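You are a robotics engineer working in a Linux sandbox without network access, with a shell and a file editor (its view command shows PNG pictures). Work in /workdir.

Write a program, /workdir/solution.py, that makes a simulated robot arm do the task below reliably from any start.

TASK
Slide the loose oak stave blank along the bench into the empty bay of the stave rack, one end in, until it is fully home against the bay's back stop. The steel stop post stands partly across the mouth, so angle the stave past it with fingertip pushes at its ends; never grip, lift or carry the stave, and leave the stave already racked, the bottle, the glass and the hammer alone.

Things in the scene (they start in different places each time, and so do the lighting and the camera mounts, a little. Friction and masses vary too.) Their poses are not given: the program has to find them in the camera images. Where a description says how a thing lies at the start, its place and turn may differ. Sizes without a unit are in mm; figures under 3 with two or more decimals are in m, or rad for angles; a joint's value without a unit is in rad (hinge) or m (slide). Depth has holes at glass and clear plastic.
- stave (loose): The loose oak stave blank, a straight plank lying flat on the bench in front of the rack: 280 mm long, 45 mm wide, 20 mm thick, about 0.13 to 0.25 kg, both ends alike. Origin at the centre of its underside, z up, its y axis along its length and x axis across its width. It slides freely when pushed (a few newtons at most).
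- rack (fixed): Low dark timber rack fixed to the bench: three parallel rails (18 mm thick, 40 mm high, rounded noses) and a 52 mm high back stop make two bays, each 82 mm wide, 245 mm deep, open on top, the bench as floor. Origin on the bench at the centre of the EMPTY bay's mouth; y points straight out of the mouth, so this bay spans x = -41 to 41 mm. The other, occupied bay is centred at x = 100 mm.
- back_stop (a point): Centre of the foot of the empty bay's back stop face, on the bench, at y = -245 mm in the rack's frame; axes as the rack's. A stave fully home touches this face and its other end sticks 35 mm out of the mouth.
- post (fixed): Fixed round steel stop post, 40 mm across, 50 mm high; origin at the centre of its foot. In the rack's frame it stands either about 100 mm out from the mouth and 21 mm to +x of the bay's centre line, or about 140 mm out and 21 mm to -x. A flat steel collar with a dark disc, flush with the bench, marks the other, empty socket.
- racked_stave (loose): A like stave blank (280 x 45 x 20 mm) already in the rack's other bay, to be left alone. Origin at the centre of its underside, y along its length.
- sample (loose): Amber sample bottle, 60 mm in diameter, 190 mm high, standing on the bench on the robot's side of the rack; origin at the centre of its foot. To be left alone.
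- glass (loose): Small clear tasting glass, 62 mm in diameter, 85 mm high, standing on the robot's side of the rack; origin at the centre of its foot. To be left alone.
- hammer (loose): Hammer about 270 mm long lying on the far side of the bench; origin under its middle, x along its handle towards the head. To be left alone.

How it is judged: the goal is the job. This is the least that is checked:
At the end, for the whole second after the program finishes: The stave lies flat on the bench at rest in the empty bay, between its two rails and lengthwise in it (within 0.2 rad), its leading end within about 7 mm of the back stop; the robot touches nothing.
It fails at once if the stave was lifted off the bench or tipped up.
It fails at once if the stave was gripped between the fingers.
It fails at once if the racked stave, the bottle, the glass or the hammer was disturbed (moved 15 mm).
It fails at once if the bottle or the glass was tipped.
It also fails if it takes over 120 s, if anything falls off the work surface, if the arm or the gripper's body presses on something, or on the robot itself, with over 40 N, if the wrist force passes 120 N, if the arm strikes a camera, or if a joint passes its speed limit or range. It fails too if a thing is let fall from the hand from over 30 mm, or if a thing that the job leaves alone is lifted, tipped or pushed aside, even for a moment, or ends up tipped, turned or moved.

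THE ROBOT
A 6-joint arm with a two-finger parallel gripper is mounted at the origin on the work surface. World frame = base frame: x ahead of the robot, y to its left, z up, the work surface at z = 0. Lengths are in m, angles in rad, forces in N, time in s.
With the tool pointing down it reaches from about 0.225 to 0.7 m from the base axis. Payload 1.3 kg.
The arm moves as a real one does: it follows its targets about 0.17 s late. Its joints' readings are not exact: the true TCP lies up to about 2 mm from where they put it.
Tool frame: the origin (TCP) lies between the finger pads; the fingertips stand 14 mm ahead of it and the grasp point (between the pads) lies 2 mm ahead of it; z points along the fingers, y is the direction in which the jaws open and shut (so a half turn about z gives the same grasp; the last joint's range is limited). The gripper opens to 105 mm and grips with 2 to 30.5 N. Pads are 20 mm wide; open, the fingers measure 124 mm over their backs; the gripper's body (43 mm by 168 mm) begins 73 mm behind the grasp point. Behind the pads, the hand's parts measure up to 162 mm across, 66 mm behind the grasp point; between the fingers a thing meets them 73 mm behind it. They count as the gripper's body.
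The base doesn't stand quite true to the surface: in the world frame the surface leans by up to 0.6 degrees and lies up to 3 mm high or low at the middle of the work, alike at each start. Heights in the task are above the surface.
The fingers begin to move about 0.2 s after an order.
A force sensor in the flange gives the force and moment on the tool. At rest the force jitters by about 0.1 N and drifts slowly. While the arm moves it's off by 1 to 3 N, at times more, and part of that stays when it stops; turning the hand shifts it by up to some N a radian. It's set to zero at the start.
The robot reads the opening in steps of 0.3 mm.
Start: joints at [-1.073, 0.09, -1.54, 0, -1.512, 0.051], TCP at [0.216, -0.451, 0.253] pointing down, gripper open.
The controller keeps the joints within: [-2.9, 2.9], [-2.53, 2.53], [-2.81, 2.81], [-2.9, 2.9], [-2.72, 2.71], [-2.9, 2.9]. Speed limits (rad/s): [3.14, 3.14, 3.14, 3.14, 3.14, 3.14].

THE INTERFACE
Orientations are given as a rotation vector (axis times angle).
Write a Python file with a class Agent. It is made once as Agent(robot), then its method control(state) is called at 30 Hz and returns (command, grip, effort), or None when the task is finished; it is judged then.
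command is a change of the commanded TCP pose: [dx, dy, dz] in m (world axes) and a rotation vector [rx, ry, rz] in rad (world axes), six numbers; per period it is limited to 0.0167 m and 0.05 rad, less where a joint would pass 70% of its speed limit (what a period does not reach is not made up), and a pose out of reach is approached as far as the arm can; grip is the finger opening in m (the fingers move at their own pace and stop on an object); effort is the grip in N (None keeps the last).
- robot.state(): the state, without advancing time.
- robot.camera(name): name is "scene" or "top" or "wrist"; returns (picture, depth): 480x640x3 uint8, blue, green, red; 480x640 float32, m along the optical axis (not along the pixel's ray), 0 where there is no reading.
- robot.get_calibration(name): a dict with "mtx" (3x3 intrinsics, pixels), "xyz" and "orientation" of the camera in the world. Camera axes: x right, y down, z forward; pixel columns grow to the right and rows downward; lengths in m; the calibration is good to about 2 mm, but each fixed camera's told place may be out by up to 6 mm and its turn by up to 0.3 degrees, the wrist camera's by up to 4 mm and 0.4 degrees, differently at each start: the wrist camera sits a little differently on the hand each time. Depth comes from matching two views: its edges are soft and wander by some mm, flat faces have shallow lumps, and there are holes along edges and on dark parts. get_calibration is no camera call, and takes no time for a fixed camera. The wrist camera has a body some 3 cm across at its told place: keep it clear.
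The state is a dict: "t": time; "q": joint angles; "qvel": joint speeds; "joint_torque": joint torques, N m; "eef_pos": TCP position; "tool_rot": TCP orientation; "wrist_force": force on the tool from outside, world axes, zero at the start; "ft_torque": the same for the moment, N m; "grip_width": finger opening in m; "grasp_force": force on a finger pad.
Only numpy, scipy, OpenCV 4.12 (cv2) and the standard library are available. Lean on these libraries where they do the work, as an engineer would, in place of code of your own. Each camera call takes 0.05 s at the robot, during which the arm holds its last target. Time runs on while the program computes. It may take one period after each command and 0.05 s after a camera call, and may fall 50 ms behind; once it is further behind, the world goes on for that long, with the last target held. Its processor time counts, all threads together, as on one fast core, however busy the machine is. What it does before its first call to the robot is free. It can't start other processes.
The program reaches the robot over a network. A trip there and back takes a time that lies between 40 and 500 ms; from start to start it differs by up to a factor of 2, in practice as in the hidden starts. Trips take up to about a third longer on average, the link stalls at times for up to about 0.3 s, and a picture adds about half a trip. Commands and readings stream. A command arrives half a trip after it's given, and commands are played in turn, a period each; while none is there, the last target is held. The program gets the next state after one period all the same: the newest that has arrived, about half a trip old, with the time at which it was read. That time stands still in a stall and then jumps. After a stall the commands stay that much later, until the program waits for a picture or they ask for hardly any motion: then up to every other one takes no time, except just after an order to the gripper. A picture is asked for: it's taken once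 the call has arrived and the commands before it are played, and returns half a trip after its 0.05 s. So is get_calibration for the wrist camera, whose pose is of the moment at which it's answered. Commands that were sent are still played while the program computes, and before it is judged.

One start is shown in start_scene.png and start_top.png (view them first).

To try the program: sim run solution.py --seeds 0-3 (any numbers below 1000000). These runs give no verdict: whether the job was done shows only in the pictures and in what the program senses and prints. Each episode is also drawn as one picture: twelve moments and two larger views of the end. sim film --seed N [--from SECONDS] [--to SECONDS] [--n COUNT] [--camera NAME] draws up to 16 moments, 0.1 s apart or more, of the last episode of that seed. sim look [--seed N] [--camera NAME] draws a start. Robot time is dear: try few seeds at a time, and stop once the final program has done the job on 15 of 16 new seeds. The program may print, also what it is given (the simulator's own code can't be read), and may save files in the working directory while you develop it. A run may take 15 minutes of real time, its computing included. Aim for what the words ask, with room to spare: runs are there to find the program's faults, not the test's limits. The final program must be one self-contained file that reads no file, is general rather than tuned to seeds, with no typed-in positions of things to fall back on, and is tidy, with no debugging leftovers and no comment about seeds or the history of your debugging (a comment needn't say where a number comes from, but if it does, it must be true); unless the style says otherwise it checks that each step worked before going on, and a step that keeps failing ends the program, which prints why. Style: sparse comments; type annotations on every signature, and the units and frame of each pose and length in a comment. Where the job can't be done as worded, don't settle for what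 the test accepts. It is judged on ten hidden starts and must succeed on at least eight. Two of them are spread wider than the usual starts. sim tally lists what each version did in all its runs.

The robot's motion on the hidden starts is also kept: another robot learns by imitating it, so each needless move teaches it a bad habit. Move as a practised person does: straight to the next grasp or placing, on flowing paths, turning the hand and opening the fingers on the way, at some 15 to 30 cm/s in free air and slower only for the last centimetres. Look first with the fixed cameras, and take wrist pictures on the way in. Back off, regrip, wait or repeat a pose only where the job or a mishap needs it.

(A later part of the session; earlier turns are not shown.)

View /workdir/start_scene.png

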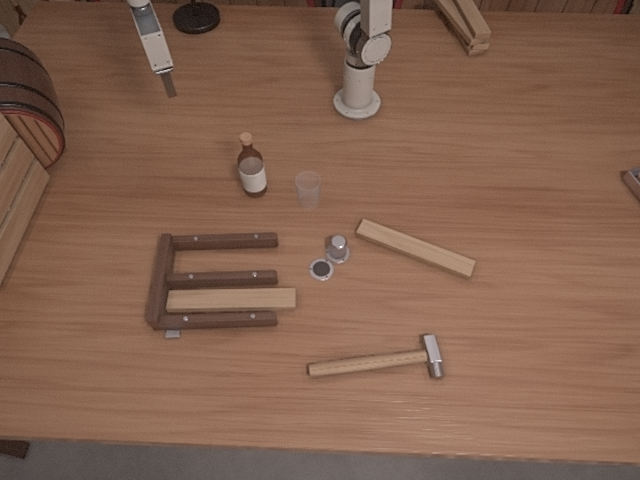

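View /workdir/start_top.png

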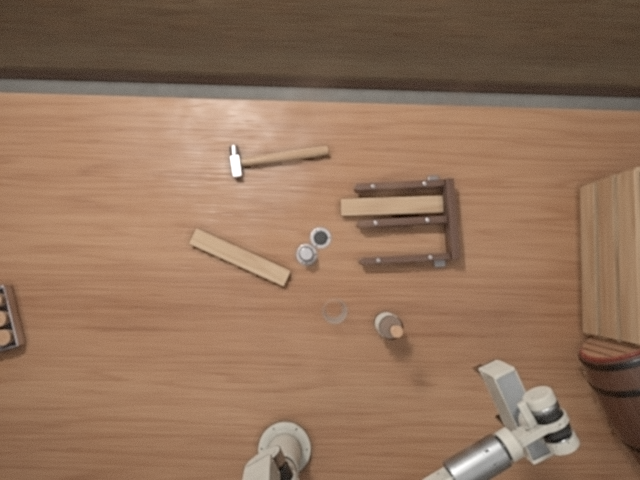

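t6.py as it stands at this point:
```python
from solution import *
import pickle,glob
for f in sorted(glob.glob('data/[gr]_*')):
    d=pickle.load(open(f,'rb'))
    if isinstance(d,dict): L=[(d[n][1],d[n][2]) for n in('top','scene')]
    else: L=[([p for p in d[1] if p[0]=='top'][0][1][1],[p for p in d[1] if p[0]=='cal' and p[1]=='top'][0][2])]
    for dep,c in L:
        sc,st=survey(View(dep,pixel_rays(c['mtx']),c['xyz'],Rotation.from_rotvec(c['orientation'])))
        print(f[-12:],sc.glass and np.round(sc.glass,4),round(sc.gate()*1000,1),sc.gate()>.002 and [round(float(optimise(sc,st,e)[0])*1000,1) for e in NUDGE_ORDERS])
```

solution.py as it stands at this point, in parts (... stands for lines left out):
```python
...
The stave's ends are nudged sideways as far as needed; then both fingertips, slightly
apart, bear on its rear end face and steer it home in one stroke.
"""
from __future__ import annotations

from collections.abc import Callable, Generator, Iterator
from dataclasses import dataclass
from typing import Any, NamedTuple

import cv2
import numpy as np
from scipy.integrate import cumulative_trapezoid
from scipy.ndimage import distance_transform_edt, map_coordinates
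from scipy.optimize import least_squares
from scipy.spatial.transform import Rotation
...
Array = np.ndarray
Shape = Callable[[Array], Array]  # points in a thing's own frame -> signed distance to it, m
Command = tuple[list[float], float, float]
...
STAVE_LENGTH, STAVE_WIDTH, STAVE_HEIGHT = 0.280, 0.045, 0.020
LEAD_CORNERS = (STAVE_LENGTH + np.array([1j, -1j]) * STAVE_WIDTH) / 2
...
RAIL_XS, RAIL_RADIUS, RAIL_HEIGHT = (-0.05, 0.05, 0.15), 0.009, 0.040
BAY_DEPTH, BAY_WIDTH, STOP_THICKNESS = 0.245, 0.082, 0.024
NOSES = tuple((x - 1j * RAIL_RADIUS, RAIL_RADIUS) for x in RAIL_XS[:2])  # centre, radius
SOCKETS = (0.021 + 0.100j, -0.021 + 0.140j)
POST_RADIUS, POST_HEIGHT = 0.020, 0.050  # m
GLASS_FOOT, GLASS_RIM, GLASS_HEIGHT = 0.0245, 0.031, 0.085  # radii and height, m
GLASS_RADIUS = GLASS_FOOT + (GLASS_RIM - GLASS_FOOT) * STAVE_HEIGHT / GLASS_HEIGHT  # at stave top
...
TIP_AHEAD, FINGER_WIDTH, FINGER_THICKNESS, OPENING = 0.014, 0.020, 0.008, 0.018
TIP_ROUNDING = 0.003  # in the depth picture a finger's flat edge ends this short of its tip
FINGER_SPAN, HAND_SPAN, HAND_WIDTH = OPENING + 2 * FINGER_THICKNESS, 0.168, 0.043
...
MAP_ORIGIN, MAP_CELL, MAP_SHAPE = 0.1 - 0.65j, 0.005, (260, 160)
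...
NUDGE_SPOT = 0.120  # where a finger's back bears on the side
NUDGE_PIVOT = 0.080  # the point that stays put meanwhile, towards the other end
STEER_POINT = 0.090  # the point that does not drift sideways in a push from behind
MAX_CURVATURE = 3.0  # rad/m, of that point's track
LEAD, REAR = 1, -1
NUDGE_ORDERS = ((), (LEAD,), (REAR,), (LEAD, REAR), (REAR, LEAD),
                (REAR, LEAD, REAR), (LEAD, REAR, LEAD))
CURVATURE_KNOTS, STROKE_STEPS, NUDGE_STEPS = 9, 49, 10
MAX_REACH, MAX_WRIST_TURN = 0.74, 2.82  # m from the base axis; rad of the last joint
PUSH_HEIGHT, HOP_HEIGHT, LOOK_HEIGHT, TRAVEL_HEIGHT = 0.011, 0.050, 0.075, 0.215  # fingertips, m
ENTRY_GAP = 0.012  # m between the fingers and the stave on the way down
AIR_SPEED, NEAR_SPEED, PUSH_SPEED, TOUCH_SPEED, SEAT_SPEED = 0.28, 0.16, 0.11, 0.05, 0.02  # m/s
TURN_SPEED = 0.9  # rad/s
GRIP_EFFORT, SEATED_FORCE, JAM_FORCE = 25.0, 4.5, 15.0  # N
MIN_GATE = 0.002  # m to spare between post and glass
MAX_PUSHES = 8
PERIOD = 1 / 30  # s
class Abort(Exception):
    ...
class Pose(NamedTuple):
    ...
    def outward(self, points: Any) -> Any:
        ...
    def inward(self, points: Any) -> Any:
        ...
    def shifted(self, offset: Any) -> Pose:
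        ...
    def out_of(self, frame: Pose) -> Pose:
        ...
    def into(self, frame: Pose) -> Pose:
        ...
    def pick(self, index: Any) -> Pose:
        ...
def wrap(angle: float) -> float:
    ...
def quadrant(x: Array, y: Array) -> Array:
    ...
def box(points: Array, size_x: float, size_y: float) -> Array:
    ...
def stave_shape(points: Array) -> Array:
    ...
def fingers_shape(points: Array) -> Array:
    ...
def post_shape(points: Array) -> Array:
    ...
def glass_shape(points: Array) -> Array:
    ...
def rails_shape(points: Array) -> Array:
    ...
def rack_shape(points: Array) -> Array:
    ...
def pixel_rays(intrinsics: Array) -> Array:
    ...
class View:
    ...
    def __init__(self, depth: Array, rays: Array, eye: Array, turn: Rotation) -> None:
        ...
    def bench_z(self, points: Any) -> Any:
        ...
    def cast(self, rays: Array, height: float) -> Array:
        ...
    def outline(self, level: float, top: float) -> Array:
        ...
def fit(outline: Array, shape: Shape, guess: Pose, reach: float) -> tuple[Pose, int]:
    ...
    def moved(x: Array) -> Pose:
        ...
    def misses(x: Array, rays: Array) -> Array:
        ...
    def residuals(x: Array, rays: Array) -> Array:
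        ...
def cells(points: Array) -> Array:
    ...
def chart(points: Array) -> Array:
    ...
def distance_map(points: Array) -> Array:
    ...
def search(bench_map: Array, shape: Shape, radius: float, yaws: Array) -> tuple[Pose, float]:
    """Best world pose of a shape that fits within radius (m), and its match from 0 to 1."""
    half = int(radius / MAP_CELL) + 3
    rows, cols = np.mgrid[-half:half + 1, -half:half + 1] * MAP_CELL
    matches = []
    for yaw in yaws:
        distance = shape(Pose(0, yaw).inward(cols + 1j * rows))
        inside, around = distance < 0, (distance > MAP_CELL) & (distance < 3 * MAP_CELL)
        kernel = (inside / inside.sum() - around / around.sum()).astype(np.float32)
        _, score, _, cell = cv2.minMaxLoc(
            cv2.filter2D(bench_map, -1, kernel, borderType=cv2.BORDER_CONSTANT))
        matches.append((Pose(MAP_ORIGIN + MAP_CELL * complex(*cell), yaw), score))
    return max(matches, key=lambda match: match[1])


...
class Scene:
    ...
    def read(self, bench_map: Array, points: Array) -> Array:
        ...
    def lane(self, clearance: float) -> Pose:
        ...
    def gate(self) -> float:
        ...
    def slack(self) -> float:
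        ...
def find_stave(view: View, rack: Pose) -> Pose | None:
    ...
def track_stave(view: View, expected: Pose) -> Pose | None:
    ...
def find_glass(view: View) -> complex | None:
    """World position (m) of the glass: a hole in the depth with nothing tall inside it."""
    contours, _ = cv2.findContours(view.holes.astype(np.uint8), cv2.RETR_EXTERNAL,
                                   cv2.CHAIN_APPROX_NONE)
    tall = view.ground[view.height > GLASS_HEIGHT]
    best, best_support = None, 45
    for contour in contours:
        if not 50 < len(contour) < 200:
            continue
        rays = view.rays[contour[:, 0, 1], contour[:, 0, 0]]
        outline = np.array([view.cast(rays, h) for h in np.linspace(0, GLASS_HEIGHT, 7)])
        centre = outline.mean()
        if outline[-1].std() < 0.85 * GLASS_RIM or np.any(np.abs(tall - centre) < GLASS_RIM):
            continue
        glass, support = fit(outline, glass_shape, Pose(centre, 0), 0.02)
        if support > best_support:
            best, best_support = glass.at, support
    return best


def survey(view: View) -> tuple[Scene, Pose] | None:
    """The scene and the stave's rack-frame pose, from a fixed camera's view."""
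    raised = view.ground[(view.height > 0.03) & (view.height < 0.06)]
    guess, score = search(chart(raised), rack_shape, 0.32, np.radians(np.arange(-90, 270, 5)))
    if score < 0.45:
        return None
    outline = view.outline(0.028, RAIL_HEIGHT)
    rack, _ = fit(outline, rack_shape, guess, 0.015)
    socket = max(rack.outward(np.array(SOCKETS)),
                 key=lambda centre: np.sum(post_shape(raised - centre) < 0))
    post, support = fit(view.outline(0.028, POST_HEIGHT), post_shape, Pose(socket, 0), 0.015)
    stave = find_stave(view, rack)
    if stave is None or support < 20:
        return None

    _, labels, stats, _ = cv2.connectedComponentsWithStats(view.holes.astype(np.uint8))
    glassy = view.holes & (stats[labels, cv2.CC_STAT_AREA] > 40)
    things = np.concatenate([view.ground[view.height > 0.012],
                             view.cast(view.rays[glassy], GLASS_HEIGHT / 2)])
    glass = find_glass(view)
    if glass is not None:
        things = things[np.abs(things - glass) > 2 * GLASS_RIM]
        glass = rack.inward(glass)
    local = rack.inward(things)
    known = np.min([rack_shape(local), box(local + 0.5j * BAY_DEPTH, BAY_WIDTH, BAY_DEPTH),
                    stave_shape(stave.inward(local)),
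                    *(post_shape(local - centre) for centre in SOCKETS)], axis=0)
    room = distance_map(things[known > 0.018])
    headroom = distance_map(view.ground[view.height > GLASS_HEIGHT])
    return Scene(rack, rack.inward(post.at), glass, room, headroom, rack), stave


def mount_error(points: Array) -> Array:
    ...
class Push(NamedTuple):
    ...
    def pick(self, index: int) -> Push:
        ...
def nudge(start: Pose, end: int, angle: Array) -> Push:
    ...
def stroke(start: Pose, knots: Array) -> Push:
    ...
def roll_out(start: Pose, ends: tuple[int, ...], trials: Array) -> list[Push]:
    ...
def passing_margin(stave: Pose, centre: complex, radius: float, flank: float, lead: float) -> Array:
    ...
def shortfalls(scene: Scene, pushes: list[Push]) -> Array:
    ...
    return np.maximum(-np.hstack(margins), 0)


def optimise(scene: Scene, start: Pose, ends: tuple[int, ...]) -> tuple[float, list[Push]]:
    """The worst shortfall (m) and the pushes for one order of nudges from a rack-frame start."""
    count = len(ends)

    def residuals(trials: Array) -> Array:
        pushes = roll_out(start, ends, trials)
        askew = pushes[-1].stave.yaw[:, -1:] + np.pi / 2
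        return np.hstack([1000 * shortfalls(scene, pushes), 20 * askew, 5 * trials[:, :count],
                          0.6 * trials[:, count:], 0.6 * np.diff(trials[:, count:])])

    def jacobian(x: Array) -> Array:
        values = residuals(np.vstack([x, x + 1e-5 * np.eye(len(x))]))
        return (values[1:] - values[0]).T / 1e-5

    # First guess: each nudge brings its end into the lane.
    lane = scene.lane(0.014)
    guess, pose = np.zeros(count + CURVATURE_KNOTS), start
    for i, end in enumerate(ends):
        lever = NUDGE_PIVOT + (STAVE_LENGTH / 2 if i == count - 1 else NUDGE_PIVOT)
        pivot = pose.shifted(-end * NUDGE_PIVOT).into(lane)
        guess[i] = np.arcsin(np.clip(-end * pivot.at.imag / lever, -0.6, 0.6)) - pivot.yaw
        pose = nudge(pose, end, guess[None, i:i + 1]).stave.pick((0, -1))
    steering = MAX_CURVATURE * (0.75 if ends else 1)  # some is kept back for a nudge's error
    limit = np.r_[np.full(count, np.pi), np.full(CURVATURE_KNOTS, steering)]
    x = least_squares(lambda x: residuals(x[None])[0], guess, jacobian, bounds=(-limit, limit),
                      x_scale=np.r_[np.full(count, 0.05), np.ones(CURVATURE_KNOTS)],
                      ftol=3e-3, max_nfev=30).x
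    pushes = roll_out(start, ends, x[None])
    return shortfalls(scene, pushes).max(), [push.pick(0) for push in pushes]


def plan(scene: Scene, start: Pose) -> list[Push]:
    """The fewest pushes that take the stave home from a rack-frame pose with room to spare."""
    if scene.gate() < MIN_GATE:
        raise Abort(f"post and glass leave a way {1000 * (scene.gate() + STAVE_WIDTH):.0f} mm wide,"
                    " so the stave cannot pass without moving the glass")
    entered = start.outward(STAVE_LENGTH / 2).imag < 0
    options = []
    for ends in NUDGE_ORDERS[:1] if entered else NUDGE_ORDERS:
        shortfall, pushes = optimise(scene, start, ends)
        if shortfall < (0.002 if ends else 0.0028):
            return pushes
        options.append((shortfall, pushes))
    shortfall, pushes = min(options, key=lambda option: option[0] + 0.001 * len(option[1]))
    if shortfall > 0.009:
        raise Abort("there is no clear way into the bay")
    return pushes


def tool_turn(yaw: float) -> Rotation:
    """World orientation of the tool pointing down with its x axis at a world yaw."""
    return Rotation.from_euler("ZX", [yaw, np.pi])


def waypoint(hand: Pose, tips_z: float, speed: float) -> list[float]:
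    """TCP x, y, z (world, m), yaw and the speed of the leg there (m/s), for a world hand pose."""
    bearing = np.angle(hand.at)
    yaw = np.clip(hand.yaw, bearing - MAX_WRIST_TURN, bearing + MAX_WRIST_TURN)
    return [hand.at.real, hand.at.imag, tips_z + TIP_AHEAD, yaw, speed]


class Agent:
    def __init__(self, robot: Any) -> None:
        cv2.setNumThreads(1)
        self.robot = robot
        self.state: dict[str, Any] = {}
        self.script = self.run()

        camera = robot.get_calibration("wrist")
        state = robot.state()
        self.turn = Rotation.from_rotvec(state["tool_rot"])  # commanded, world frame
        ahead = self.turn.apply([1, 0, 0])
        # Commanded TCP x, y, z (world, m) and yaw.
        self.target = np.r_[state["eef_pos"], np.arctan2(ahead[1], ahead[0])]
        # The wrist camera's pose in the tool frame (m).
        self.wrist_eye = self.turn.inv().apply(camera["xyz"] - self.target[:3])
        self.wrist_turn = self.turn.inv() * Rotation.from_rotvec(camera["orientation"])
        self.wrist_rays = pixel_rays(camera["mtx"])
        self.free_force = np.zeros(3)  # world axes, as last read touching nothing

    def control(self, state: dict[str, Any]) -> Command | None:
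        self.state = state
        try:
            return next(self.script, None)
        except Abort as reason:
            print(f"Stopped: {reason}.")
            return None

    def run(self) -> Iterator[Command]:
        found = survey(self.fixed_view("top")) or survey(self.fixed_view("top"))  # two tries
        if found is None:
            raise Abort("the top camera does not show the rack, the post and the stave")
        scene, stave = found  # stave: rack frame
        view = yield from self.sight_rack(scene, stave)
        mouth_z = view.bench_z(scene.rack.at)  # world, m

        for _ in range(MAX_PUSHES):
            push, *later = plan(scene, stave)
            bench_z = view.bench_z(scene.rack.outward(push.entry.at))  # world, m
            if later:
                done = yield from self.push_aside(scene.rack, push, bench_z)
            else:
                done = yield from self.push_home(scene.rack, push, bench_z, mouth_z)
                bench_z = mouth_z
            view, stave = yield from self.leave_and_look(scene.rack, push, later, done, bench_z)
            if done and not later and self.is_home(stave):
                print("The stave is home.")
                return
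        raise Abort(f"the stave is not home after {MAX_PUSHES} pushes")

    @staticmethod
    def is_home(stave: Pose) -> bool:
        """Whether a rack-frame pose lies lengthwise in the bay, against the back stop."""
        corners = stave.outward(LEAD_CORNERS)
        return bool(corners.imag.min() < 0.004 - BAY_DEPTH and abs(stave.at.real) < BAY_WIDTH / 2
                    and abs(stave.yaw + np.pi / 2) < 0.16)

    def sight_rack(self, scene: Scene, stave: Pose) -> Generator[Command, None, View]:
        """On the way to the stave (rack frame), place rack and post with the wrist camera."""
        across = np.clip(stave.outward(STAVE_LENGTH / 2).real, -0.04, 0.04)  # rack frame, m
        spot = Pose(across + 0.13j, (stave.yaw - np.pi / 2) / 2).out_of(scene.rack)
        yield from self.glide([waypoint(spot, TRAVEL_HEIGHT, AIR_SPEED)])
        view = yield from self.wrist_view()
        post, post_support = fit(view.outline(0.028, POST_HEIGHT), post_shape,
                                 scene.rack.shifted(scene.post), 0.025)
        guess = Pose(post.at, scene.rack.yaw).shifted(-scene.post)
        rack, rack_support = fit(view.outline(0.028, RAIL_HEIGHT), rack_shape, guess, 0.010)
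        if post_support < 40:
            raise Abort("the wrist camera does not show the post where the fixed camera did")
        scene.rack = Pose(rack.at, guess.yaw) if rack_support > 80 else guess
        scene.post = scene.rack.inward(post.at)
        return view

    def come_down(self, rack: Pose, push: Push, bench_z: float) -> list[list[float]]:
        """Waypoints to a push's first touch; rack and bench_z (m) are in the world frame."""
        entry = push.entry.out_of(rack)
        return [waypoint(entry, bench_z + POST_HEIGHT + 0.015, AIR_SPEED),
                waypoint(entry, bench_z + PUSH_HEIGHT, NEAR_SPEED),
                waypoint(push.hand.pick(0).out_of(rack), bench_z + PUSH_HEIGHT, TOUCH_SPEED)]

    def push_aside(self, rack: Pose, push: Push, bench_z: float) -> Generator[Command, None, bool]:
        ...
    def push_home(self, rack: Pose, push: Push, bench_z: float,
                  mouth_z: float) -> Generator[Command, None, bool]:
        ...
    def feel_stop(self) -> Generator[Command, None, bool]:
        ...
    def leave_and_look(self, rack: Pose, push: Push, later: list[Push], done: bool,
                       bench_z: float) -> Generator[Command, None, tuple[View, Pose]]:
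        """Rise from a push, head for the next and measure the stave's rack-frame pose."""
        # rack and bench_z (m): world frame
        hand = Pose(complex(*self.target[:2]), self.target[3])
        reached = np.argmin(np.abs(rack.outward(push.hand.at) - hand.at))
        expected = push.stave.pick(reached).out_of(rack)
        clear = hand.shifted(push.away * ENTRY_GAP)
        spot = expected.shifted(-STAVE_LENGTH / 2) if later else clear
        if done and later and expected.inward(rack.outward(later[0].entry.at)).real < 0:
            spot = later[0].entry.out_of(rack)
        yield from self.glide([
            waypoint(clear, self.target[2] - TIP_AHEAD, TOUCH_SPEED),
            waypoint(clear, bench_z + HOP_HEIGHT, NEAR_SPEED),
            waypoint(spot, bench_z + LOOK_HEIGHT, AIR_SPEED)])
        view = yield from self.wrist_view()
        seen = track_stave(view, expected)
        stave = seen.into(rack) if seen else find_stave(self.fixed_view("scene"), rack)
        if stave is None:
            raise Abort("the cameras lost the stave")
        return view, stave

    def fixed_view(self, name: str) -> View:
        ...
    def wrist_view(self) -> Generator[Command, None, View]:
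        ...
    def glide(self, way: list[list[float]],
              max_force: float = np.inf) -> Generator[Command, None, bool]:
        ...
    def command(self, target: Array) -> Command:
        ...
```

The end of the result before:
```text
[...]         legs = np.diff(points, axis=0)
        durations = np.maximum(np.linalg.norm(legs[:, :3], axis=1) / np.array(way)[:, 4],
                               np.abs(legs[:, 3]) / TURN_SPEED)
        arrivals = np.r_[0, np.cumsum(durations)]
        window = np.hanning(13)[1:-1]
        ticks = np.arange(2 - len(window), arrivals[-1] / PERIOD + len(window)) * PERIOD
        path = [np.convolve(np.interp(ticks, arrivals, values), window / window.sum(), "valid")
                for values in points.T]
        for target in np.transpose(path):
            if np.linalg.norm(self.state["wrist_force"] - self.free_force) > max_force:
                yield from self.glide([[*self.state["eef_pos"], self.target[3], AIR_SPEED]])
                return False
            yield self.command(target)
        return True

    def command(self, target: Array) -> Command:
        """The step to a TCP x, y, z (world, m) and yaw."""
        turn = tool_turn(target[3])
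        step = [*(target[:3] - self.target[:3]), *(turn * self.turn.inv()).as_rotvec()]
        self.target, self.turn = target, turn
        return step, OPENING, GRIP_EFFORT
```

```bash
cd /workdir; python3 - <<'E'
s=open('solution.py').read()
def rep(a,b):
    global s
    assert s.count(a)==1,a
    s=s.replace(a,b)
rep('''        mouth_z = view.bench_z(scene.rack.at)  # world, m

        for _ in range(MAX_PUSHES):
            push, *later = plan(scene, stave)
''','''        mouth_z = view.bench_z(scene.rack.at)  # world, m
        push, *later = plan(scene, stave)
        if not later:  # the stroke needs a close look at the rear end first
            spot = push.entry.out_of(scene.rack)
            yield from self.glide([waypoint(spot, view.bench_z(spot.at) + LOOK_HEIGHT, AIR_SPEED)])
            view, stave = yield from self.sight_stave(scene.rack, stave.out_of(scene.rack))
            push, *later = plan(scene, stave)

        for _ in range(MAX_PUSHES):
''')
rep('''                print("The stave is home.")
                return
''','''                print("The stave is home.")
                return
            push, *later = plan(scene, stave)
''')
rep('''        view = yield from self.wrist_view()
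        seen = track_stave(view, expected)
        stave = seen.into(rack) if seen else find_stave(self.fixed_view("scene"), rack)
        if stave is None:
            raise Abort("the cameras lost the stave")
        return view, stave
''','''        return (yield from self.sight_stave(rack, expected))
''')
rep('''    def come_down(''','''    def sight_stave(self, rack: Pose,
                    expected: Pose) -> Generator[Command, None, tuple[View, Pose]]:
        """Measure the stave's rack-frame pose; rack and expected are in the world frame."""
        view = yield from self.wrist_view()
        seen = track_stave(view, expected)
        stave = seen.into(rack) if seen else find_stave(self.fixed_view("scene"), rack)
        if stave is None:
            raise Abort("the cameras lost the stave")
        return view, stave

    def come_down(''')
rep("    def residuals(trials: Array) -> Array:\n        pushes","    def costs(trials: Array) -> Array:\n        pushes")
rep("    def jacobian(x: Array) -> Array:\n        values = residuals(","    def residuals(x: Array) -> Array:\n        return costs(x[None])[0]\n\n    def jacobian(x: Array) -> Array:\n        values = costs(")
rep("lambda x: residuals(x[None])[0], guess","residuals, guess")
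rep("        options.append((shortfall, pushes))\n    shortfall, pushes = min(options, key=lambda option: option[0] + 0.001 * len(option[1]))","        options.append((shortfall + 0.001 * len(ends), shortfall, pushes))\n    _, shortfall, pushes = min(options, key=itemgetter(0))")
rep("key=lambda match: match[1]","key=itemgetter(1)")
rep("""    socket = max(rack.outward(np.array(SOCKETS)),
                 key=lambda centre: np.sum(post_shape(raised - centre) < 0))
""","""    sockets = rack.outward(np.array(SOCKETS))
    socket = sockets[np.argmax(np.sum(post_shape(raised - sockets[:, None]) < 0, axis=1))]
""")
rep("from typing import","from operator import itemgetter\nfrom typing import")
i=s.index("    @staticmethod\n    def is_home");j=s.index("    def sight_rack")
body=''.join(l[4:] if l.startswith('    ') else l for l in s[i:j].splitlines(True)[1:]);s=s[:i]+s[j:]
rep("def tool_turn(",body+"\ndef tool_turn(");rep("self.is_home","is_home")
open('solution.py','w').write(s)
E
grep -n lambda solution.py; awk 'length>100' solution.py; mv data/r_* old/; sed -i "s/,'q6max'/,'rmax',round(max(np.hypot(*l[0]['eef_pos'][:2]) for l in s.log),3),'q6max'/" dbg_tail.py; cat solution.py dbg_tail.py > dbg.py; sim run dbg.py --seeds 1,20,37,56
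```

```text
seed 1: ran (16.51 s, 0.47 s of it while the program computed)
  peaks (forces smoothed over 0.04 s; joint_speed as a share of its limit): {'wrist_N': 6.81, 'joint_speed': 0.29}
  printed:
    glass (-167.4-36.4j) gate 114.1
    rack (0.538-0.016j) 0.107 shift (3.5-8j) post (21.2+99j) (19.4+98.9j) z -3.2
    plan from (1.4,328.3,-10.9) - ['(6.8,-105.1,3.2)'] post gap 4.0 glass gap 108.0
    plan from (2.0,326.7,-10.8) - ['(6.8,-105.1,3.2)'] post gap 4.0 glass gap 108.0
    t 14.1083 done True seen (6.9,-104.9,3.2) z -2.9 used -3.2
     in hand (7.9+0.1j) 0.0 gap -0.9
    The stave is home.
    mount [[-1.1, -1.6, -1.3], [-1.1, -1.6, -0.9], [-1.1, -1.5, -0.8]] rmax 0.702 q6max 2.43 96971706.pkl
seed 20: ran (19.52 s, 0.54 s of it while the program computed)
  peaks (forces smoothed over 0.04 s; joint_speed as a share of its limit): {'wrist_N': 6.34, 'joint_speed': 0.32}
  printed:
    glass (-236.4-11.2j) gate 179.0
    rack (0.546-0.094j) 0.013 shift (1.2+5.7j) post (20.8+95.9j) (20.4+96.2j) z -2.3
    plan from (-12.1,326.3,-25.9) T ['(-44.6,334.3,-1.7)', '(6.1,-105.2,3.5)'] post gap 3.9 glass gap 172.3
    t 9.0667 done True seen (-42.0,333.7,-0.7) z -4.4 used -2.9
    plan from (-42.0,333.7,-0.7) - ['(6.1,-105.2,3.5)'] post gap 3.9 glass gap 171.9
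    t 16.6917 done True seen (7.8,-104.5,3.6) z -2.2 used -2.3
     in hand (7.7+1.4j) 0.002 gap -0.6
    The stave is home.
    mount [[0.5, 1.2, -0.3], [0.5, 1.2, -0.3], [0.5, 1.1, -0.9]] rmax 0.705 q6max 2.52 18501470.pkl
seed 37: ran (7.11 s, 0.64 s of it while the program computed)
  peaks (forces smoothed over 0.04 s; joint_speed as a share of its limit): {'wrist_N': 0.75, 'joint_speed': 0.26}
  printed:
    glass (-422.4-521.7j) gate 436.1
    rack (0.462-0.174j) 0.054 shift (-4.3+0.7j) post (21.9+100.8j) (21.1+99.3j) z -2.3
    Stopped: there is no clear way into the bay.
    mount [[-0.7, -0.1, 2.5]] rmax 0.5 q6max 1.35 50819691.pkl
seed 56: ran (22.82 s, 0.62 s of it while the program computed)
  peaks (forces smoothed over 0.04 s; joint_speed as a share of its limit): {'wrist_N': 11.36, 'joint_speed': 0.26}
  printed:
    glass (-73.4+86.4j) gate 4.8
    rack (0.423-0.151j) 0.052 shift (-3.9+4.1j) post (22.1+96.8j) (21.5+96.7j) z -1.2
    plan from (7.4,350.0,20.0) LT ['(-34.9,346.6,-10.8)', '(-64.5,346.7,10.5)', '(2.8,-105.3,4.7)'] post gap 0.7 glass gap 3.3
    t 8.975 done True seen (-33.6,344.8,-11.3) z -5.6 used -3.5
    plan from (-33.6,344.8,-11.3) T ['(-63.9,345.0,10.5)', '(3.2,-105.3,4.6)'] post gap 0.9 glass gap 3.3
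    t 12.6167 done True seen (-62.3,346.4,11.4) z -4.4 used -5.6
    plan from (-62.3,346.4,11.4) - ['(2.8,-105.3,4.7)'] post gap 1.1 glass gap 3.3
    t 20.1583 done True seen (3.2,-104.1,4.5) z -1.2 used -1.2
     in hand (7.5+1.2j) -0.005 gap -0.4
    The stave is home.
    mount [[3.0, 1.9, 0.6], [3.0, 2.0, 0.8], [3.0, 2.0, 1.4], [3.0, 2.3, 1.6]] rmax 0.537 q6max 2.37 71716327.pkl
seed 1 drawn, picture: /workdir/pics/film_20_1.png
seed 20 drawn, picture: /workdir/pics/film_20_20.png
seed 37 drawn, picture: /workdir/pics/film_20_37.png
seed 56 drawn, picture: /workdir/pics/film_20_56.png
4 run
```

```bash
cd /workdir; cat > t7.py <<'E'
from solution import *
import pickle,glob
for f in sorted(glob.glob('data/[gr]_*')+glob.glob('old/r_*')):
    d=pickle.load(open(f,'rb'))
    dep,c=(d['top'][1],d['top'][2]) if isinstance(d,dict) else ([p for p in d[1] if p[0]=='top'][0][1][1],[p for p in d[1] if p[0]=='cal' and p[1]=='top'][0][2])
    view=View(dep,pixel_rays(c['mtx']),c['xyz'],Rotation.from_rotvec(c['orientation']));tall=view.ground[view.height>GLASS_HEIGHT];out=[]
    for k in cv2.findContours(view.holes.astype('u1'),0,1)[0]:
        if not 40<len(k)<300:continue
        r=view.rays[k[:,0,1],k[:,0,0]];o=np.array([view.cast(r,h) for h in np.linspace(0,GLASS_HEIGHT,7)]);g,n=fit(o,glass_shape,Pose(o.mean(),0),.02)
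        out.append(f"{g.at:.2f} n{len(k)} s{n} a{cv2.contourArea(k):.0f} tall{abs(tall-o.mean()).min():.3f}")
    print(f[-12:],' | '.join(out[:4]))
E
python3 t7.py
```

```text
30825609.pkl -0.03+0.07j n57 s19 a40 tall0.019 | 0.03-0.35j n79 s29 a86 tall0.017 | 0.13-0.61j n59 s18 a28 tall0.020 | 0.07-0.69j n273 s80 a298 tall0.020
19379056.pkl 0.02-0.38j n58 s25 a74 tall0.053 | 0.00-0.70j n94 s16 a95 tall0.034 | -0.05+0.04j n66 s35 a36 tall0.017 | -0.01-0.66j n41 s10 a32 tall0.012
35709893.pkl -0.00-0.67j n106 s25 a110 tall0.027 | -0.03+0.07j n77 s26 a56 tall0.019 | 0.04-0.54j n70 s32 a63 tall0.022 | 0.03-0.45j n100 s10 a136 tall0.060
23241132.pkl -0.04-0.65j n49 s31 a54 tall0.013 | -0.02-0.41j n97 s10 a104 tall0.055 | 0.06-0.70j n123 s64 a130 tall0.078 | 0.14-0.72j n54 s21 a76 tall0.015
90353230.pkl -0.04+0.03j n77 s41 a24 tall0.020 | -0.00-0.71j n55 s16 a54 tall0.024 | -0.01-0.61j n146 s24 a134 tall0.025 | 0.04-0.50j n272 s10 a329 tall0.003
72416460.pkl -0.01-0.63j n55 s10 a48 tall0.016 | -0.03+0.05j n71 s31 a36 tall0.013 | 0.03-0.69j n49 s6 a26 tall0.036 | 0.11-0.63j n54 s22 a30 tall0.044
50819691.pkl -0.00+0.06j n46 s11 a34 tall0.015 | -0.01-0.64j n91 s15 a96 tall0.035 | 0.07-0.58j n69 s25 a62 tall0.008 | 0.07-0.72j n198 s90 a217 tall0.044
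96971706.pkl -0.04+0.07j n64 s26 a27 tall0.015 | -0.02-0.60j n137 s28 a166 tall0.035 | 0.04-0.75j n69 s13 a60 tall0.032 | 0.04-0.47j n213 s8 a252 tall0.058
18501470.pkl -0.07-0.66j n131 s29 a188 tall0.074 | -0.04+0.05j n81 s36 a42 tall0.019 | 0.01-0.47j n151 s7 a188 tall0.035 | 0.15-0.47j n77 s35 a66 tall0.009
71716327.pkl -0.01-0.65j n52 s16 a39 tall0.033 | 0.01-0.36j n93 s24 a138 tall0.054 | 0.04-0.56j n100 s25 a94 tall0.020 | 0.05-0.53j n50 s9 a74 tall0.022
76075221.pkl -0.03+0.07j n65 s26 a32 tall0.016 | 0.00-0.43j n93 s12 a106 tall0.062 | 0.06-0.56j n106 s26 a97 tall0.009 | 0.20-0.55j n223 s75 a204 tall0.015
66425643.pkl -0.04-0.58j n51 s8 a40 tall0.027 | -0.06+0.08j n51 s25 a36 tall0.036 | 0.02-0.64j n57 s12 a30 tall0.011 | 0.01-0.43j n139 s13 a152 tall0.055
26347736.pkl 0.00+0.10j n51 s10 a28 tall0.016 | -0.02-0.40j n68 s10 a80 tall0.041 | -0.01-0.69j n202 s30 a177 tall0.018 | 0.10-0.74j n52 s20 a63 tall0.018
76236136.pkl -0.02+0.03j n51 s37 a16 tall0.017 | -0.00-0.64j n61 s26 a50 tall0.016 | -0.01-0.42j n129 s15 a164 tall0.063 | 0.05-0.69j n92 s53 a107 tall0.066
27813169.pkl -0.03+0.06j n47 s16 a24 tall0.017 | -0.03-0.46j n51 s21 a58 tall0.043 | 0.01-0.69j n178 s42 a209 tall0.068 | 0.09-0.56j n129 s20 a120 tall0.026
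64165630.pkl -0.04+0.04j n95 s40 a52 tall0.016 | 0.02-0.44j n101 s15 a126 tall0.026 | 0.00-0.68j n251 s62 a260 tall0.026 | 0.11-0.75j n59 s24 a76 tall0.019
45975200.pkl -0.01-0.65j n52 s16 a39 tall0.033 | 0.01-0.36j n93 s24 a138 tall0.054 | 0.04-0.56j n100 s25 a94 tall0.020 | 0.05-0.53j n50 s9 a74 tall0.022
90372424.pkl -0.03-0.40j n70 s8 a74 tall0.033 | -0.02-0.59j n93 s15 a100 tall0.028 | -0.03+0.04j n85 s49 a36 tall0.026 | 0.00-0.67j n78 s19 a65 tall0.025
25899978.pkl -0.01-0.43j n77 s10 a94 tall0.030 | -0.00-0.74j n87 s19 a92 tall0.052 | -0.04+0.07j n74 s44 a56 tall0.012 | 0.02-0.63j n141 s52 a102 tall0.007
```

```bash
cd /workdir; python3 - <<'E'
s=open('solution.py').read()
i=s.index("    best, best_support = None, 45");j=s.index("    return best\n")
s=s[:i]+'''    best, best_share = None, 0.6
    for contour in contours:
        if len(contour) < 40:
            continue
        rays = view.rays[contour[:, 0, 1], contour[:, 0, 0]]
        outline = np.array([view.cast(rays, h) for h in np.linspace(0, GLASS_HEIGHT, 7)])
        centre, rim = outline.mean(), outline[-1]  # world, m
        area = cv2.contourArea(np.column_stack([rim.real, rim.imag]).astype(np.float32))
        if area < 0.8 * np.pi * GLASS_RIM ** 2 or np.any(np.abs(tall - centre) < GLASS_RIM):
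            continue
        glass, support = fit(outline, glass_shape, Pose(centre, 0), 0.02)
        if support / len(contour) > best_share:
            best, best_share = glass.at, support / len(contour)
'''+s[j:]
open('solution.py','w').write(s)
E
sed -i "s#glob.glob('data/\[gr\]_\*')#glob.glob('data/[gr]_*')+glob.glob('old/r_*')#; s/for n in('top','scene')/for n in('top',)/" t6.py; python3 t6.py; mv data/r_* old/; cat solution.py dbg_tail.py > dbg.py; md5sum solution.py; sim run dbg.py --seeds 100-105; python3 ev.py
```

View /workdir/m.png

```text
30825609.pkl (-0.1676-0.0373j) 115.7 [1.9, 2.5, 4.1, 1.0, 1.1, 0.9, 1.0]
19379056.pkl (-0.1674+0.0661j) 101.6 [1.3, 1.3, 1.3, 1.1, 1.1, 1.1, 1.1]
35709893.pkl (-0.1695+0.0541j) 127.4 [52.2, 5.2, 0.2, 0.3, 0.3, 0.2, 0.3]
23241132.pkl (-0.0978+0.0399j) 33.4 [60.8, 1.1, 234.1, 1.0, 1.2, 1.1, 1.1]
90353230.pkl (-0.1173-0.0805j) 69.8 [79.5, 1.0, 236.6, 1.0, 1.0, 1.0, 1.0]
72416460.pkl (-0.1337-0.1019j) 92.4 [96.2, 1.4, 238.6, 0.8, 1.1, 1.0, 1.0]
50819691.pkl (-0.062+0.0801j) -4.7 False
96971706.pkl (-0.1674-0.0364j) 115.2 [1.8, 3.3, 3.4, 1.1, 1.1, 0.9, 1.0]
18501470.pkl (-0.2364-0.0112j) 179.3 [56.6, 3.9, 0.9, 0.9, 0.9, 0.9, 0.9]
71716327.pkl (-0.0734+0.0864j) 5.4 [77.9, 80.6, 237.8, 0.6, 0.6, 0.5, 0.6]
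76075221.pkl (-0.1079+0.0481j) 64.2 [36.8, 0.2, 10.7, 0.2, 0.2, 0.1, 0.2]
66425643.pkl (-0.0978+0.0395j) 33.9 [58.4, 1.2, 234.3, 1.0, 1.2, 1.1, 1.0]
26347736.pkl (-0.0698+0.0536j) 4.0 [37.5, 92.5, 234.6, 1.4, 1.3, 1.3, 1.4]
76236136.pkl (-0.074+0.0861j) 6.1 [78.1, 0.7, 239.0, 0.6, 0.8, 0.8, 0.8]
27813169.pkl (-0.0617+0.0802j) -5.2 False
64165630.pkl (-0.2151-0.0197j) 162.8 [235.6, 0.9, 0.3, 0.3, 0.3, 0.2, 0.3]
45975200.pkl (-0.0734+0.0864j) 5.4 [77.9, 80.6, 237.8, 0.6, 0.6, 0.5, 0.6]
90372424.pkl (-0.0681+0.055j) 4.2 [37.9, 91.0, 235.1, 1.7, 1.3, 1.4, 1.5]
25899978.pkl (-0.1309-0.0095j) 75.3 [210.2, 2.8, 0.8, 1.1, 0.9, 0.9, 1.2]
3769cea797299fed9cc684ec6d1a42c4  solution.py
seed 100: ran (18.81 s, 0.53 s of it while the program computed)
  peaks (forces smoothed over 0.04 s; joint_speed as a share of its limit): {'wrist_N': 8.71, 'joint_speed': 0.28}
  printed:
    glass (-148+0.6j) gate 92.2
    rack (0.531-0.126j) -0.108 shift (1.2+7.4j) post (24.8+101.2j) (22.9+100.9j) z -2.5
    plan from (-11.7,339.2,5.4) L ['(-26.8,339.2,-5.4)', '(6.7,-105.1,2.9)'] post gap 5.0 glass gap 85.3
    t 8.6167 done True seen (-26.0,340.7,-5.4) z -5.8 used -4.0
    plan from (-26.0,340.7,-5.4) - ['(6.7,-105.1,2.9)'] post gap 5.0 glass gap 85.3
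    t 16.2167 done True seen (9.5,-103.5,2.6) z -2.9 used -2.5
     in hand (6.6+3.6j) -0.005 gap 0.6
    The stave is home.
    mount [[-2.4, 0.7, 0.5], [-2.3, 0.8, 0.2], [-2.3, 0.8, -0.2]] rmax 0.688 q6max 2.39 07981433.pkl
seed 101: ran (19.82 s, 0.48 s of it while the program computed)
  peaks (forces smoothed over 0.04 s; joint_speed as a share of its limit): {'wrist_N': 9.48, 'joint_speed': 0.24}
  printed:
    glass (-120.2+82.2j) gate 51.5
    rack (0.501-0.157j) 0.03 shift (-0.1+1.7j) post (21.8+105.1j) (20.3+103j) z -2.3
    plan from (15.1,336.1,22.5) L ['(-24.7,330.5,-6.6)', '(7.1,-105.1,2.9)'] post gap 4.3 glass gap 38.7
    t 9.35 done True seen (-21.7,328.7,-6.6) z -4.5 used -3.4
    plan from (-21.7,328.7,-6.6) - ['(7.1,-105.1,2.9)'] post gap 4.3 glass gap 38.7
    t 17.0333 done True seen (10.1,-103.6,3.1) z -1.4 used -2.3
     in hand (6.7+2.6j) 0.003 gap 0.4
    The stave is home.
    mount [[-1.3, 1.1, -0.4], [-1.3, 1.1, -0.4], [-1.3, 1.2, -0.1]] rmax 0.61 q6max 2.31 04535546.pkl
seed 102: ran (18.63 s, 0.51 s of it while the program computed)
  peaks (forces smoothed over 0.04 s; joint_speed as a share of its limit): {'wrist_N': 14.23, 'joint_speed': 0.27}
  printed:
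    glass (-75.3+53.7j) gate 12.1
    rack (0.39-0.188j) -0.042 shift (-6.5-4j) post (20.6+99.4j) (21.9+99.9j) z -2.7
    plan from (-7.4,346.4,24.2) L ['(-38.8,339.4,1.0)', '(6.5,-105.1,3.2)'] post gap 2.8 glass gap 8.0
    t 8.5333 done True seen (-35.2,339.2,0.3) z -5.8 used -4.4
    plan from (-35.2,339.2,0.3) - ['(7.0,-105.1,2.9)'] post gap 2.9 glass gap 7.9
    t 16.0833 done True seen (8.8,-103.2,2.7) z -2.7 used -2.7
     in hand (6.3+2.3j) -0.003 gap 0.9
    The stave is home.
    mount [[1.7, 0.4, 4.5], [1.8, 0.4, 4.0], [1.7, 0.3, 4.1]] rmax 0.5 q6max 2.36 41613151.pkl
seed 103: ran (18.17 s, 0.52 s of it while the program computed)
  peaks (forces smoothed over 0.04 s; joint_speed as a share of its limit): {'wrist_N': 8.71, 'joint_speed': 0.3}
  printed:
    glass (-145.6-68.1j) gate 87.6
    rack (0.502-0.041j) 0.086 shift (-2.3-10.5j) post (-21.9+140.5j) (-20.1+140.3j) z -2.5
    plan from (13.5,332.3,-11.0) L ['(32.2,331.0,2.5)', '(-9.9,-105.0,-1.4)'] post gap 5.4 glass gap 88.1
    t 8.5333 done True seen (31.3,331.1,2.9) z -5.8 used -3.1
    plan from (31.3,331.1,2.9) - ['(-9.8,-105.0,-1.4)'] post gap 5.4 glass gap 88.1
    t 15.8583 done True seen (-9.3,-104.7,-1.5) z -2.1 used -2.5
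     in hand (7.2+0.9j) -0.003 gap -0.2
    The stave is home.
    mount [[-1.2, 2.6, 0.6], [-1.2, 2.6, 1.6], [-1.3, 2.7, 0.9]] rmax 0.665 q6max 2.23 96194381.pkl
seed 104: ran (19.78 s, 0.74 s of it while the program computed)
  peaks (forces smoothed over 0.04 s; joint_speed as a share of its limit): {'wrist_N': 10.08, 'joint_speed': 0.33}
  printed:
    glass (-187.9-1.8j) gate 138.0
    rack (0.517-0.123j) -0.088 shift (4.1-3.4j) post (-21+141.2j) (-22.4+140.9j) z -3.5
    plan from (1.9,343.4,-16.2) L ['(28.3,340.3,2.9)', '(-9.7,-105.0,-1.5)'] post gap 5.5 glass gap 132.3
    t 9.2167 done True seen (27.1,342.7,4.1) z -6.3 used -4.8
    plan from (27.1,342.7,4.1) - ['(-9.6,-105.0,-1.5)'] post gap 5.5 glass gap 132.5
    t 16.9167 done True seen (-8.6,-103.8,-1.5) z -3.2 used -3.5
     in hand (6.3+0.8j) 0.001 gap 0.7
    The stave is home.
    mount [[-1.9, -0.0, 0.6], [-2.0, -0.1, 0.4], [-1.9, -0.1, -0.1]] rmax 0.693 q6max 2.26 79567902.pkl
seed 105: ran (18.4 s, 0.6 s of it while the program computed)
  peaks (forces smoothed over 0.04 s; joint_speed as a share of its limit): {'wrist_N': 8.4, 'joint_speed': 0.29}
  printed:
    glass (-189-60.1j) gate 131.3
    rack (0.551-0.083j) -0.002 shift (-8-8j) post (-20.9+141.5j) (-22.4+139.5j) z -3.3
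    plan from (13.9,323.6,-10.0) L ['(30.5,322.5,2.0)', '(-9.7,-105.0,-1.5)'] post gap 5.5 glass gap 131.8
    t 8.65 done True seen (29.4,321.1,4.0) z -6.5 used -4.7
    plan from (29.4,321.1,4.0) - ['(-9.8,-105.0,-1.4)'] post gap 5.5 glass gap 131.6
    t 16.0167 done True seen (-8.7,-104.3,-1.0) z -2.9 used -3.3
     in hand (6.8+0.2j) 0.006 gap 0.3
    The stave is home.
    mount [[1.1, 4.1, -0.5], [1.1, 4.2, -0.5], [1.1, 4.2, -0.1]] rmax 0.704 q6max 2.18 62740698.pkl
seed 100 drawn, picture: /workdir/pics/film_26_100.png
seed 101 drawn, picture: /workdir/pics/film_26_101.png
seed 102 drawn, picture: /workdir/pics/film_26_102.png
seed 103 drawn, picture: /workdir/pics/film_26_103.png
seed 104 drawn, picture: /workdir/pics/film_26_104.png
seed 105 drawn, picture: /workdir/pics/film_26_105.png
6 run
96194381.pkl glass moved: wrist (-0.6-0.3j) 92 349 scene (-0-0j) 195 195 rack reseen (-0.2-0.3j) tail z err 1.5 Fmax before seat 2.3
41613151.pkl glass moved: wrist (0.4-0.7j) 522 872 scene (-2.2-4.2j) 189 109 rack reseen (-0.1+0.6j) tail z err 0.7 Fmax before seat 3.0
04535546.pkl glass moved: wrist (0.5-0.8j) 538 558 scene (-0.4+0.4j) 191 116 rack reseen (-0.2-0j) tail z err 0.8 Fmax before seat 2.9
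07981433.pkl glass moved: wrist (-1.3-0.4j) 604 428 scene (-0.6-0.1j) 195 99 rack reseen (0.1+0.4j) tail z err 0.4 Fmax before seat 2.6
62740698.pkl glass moved: wrist (0.1-0j) 102 120 scene (-0-0j) 191 191 rack reseen (-1+0j) tail z err 0.1 Fmax before seat 2.6
79567902.pkl glass moved: wrist (-1.2-0.1j) 478 208 scene (1+0.6j) 190 96 rack reseen (-0.5+0.4j) tail z err -0.6 Fmax before seat 3.0
```

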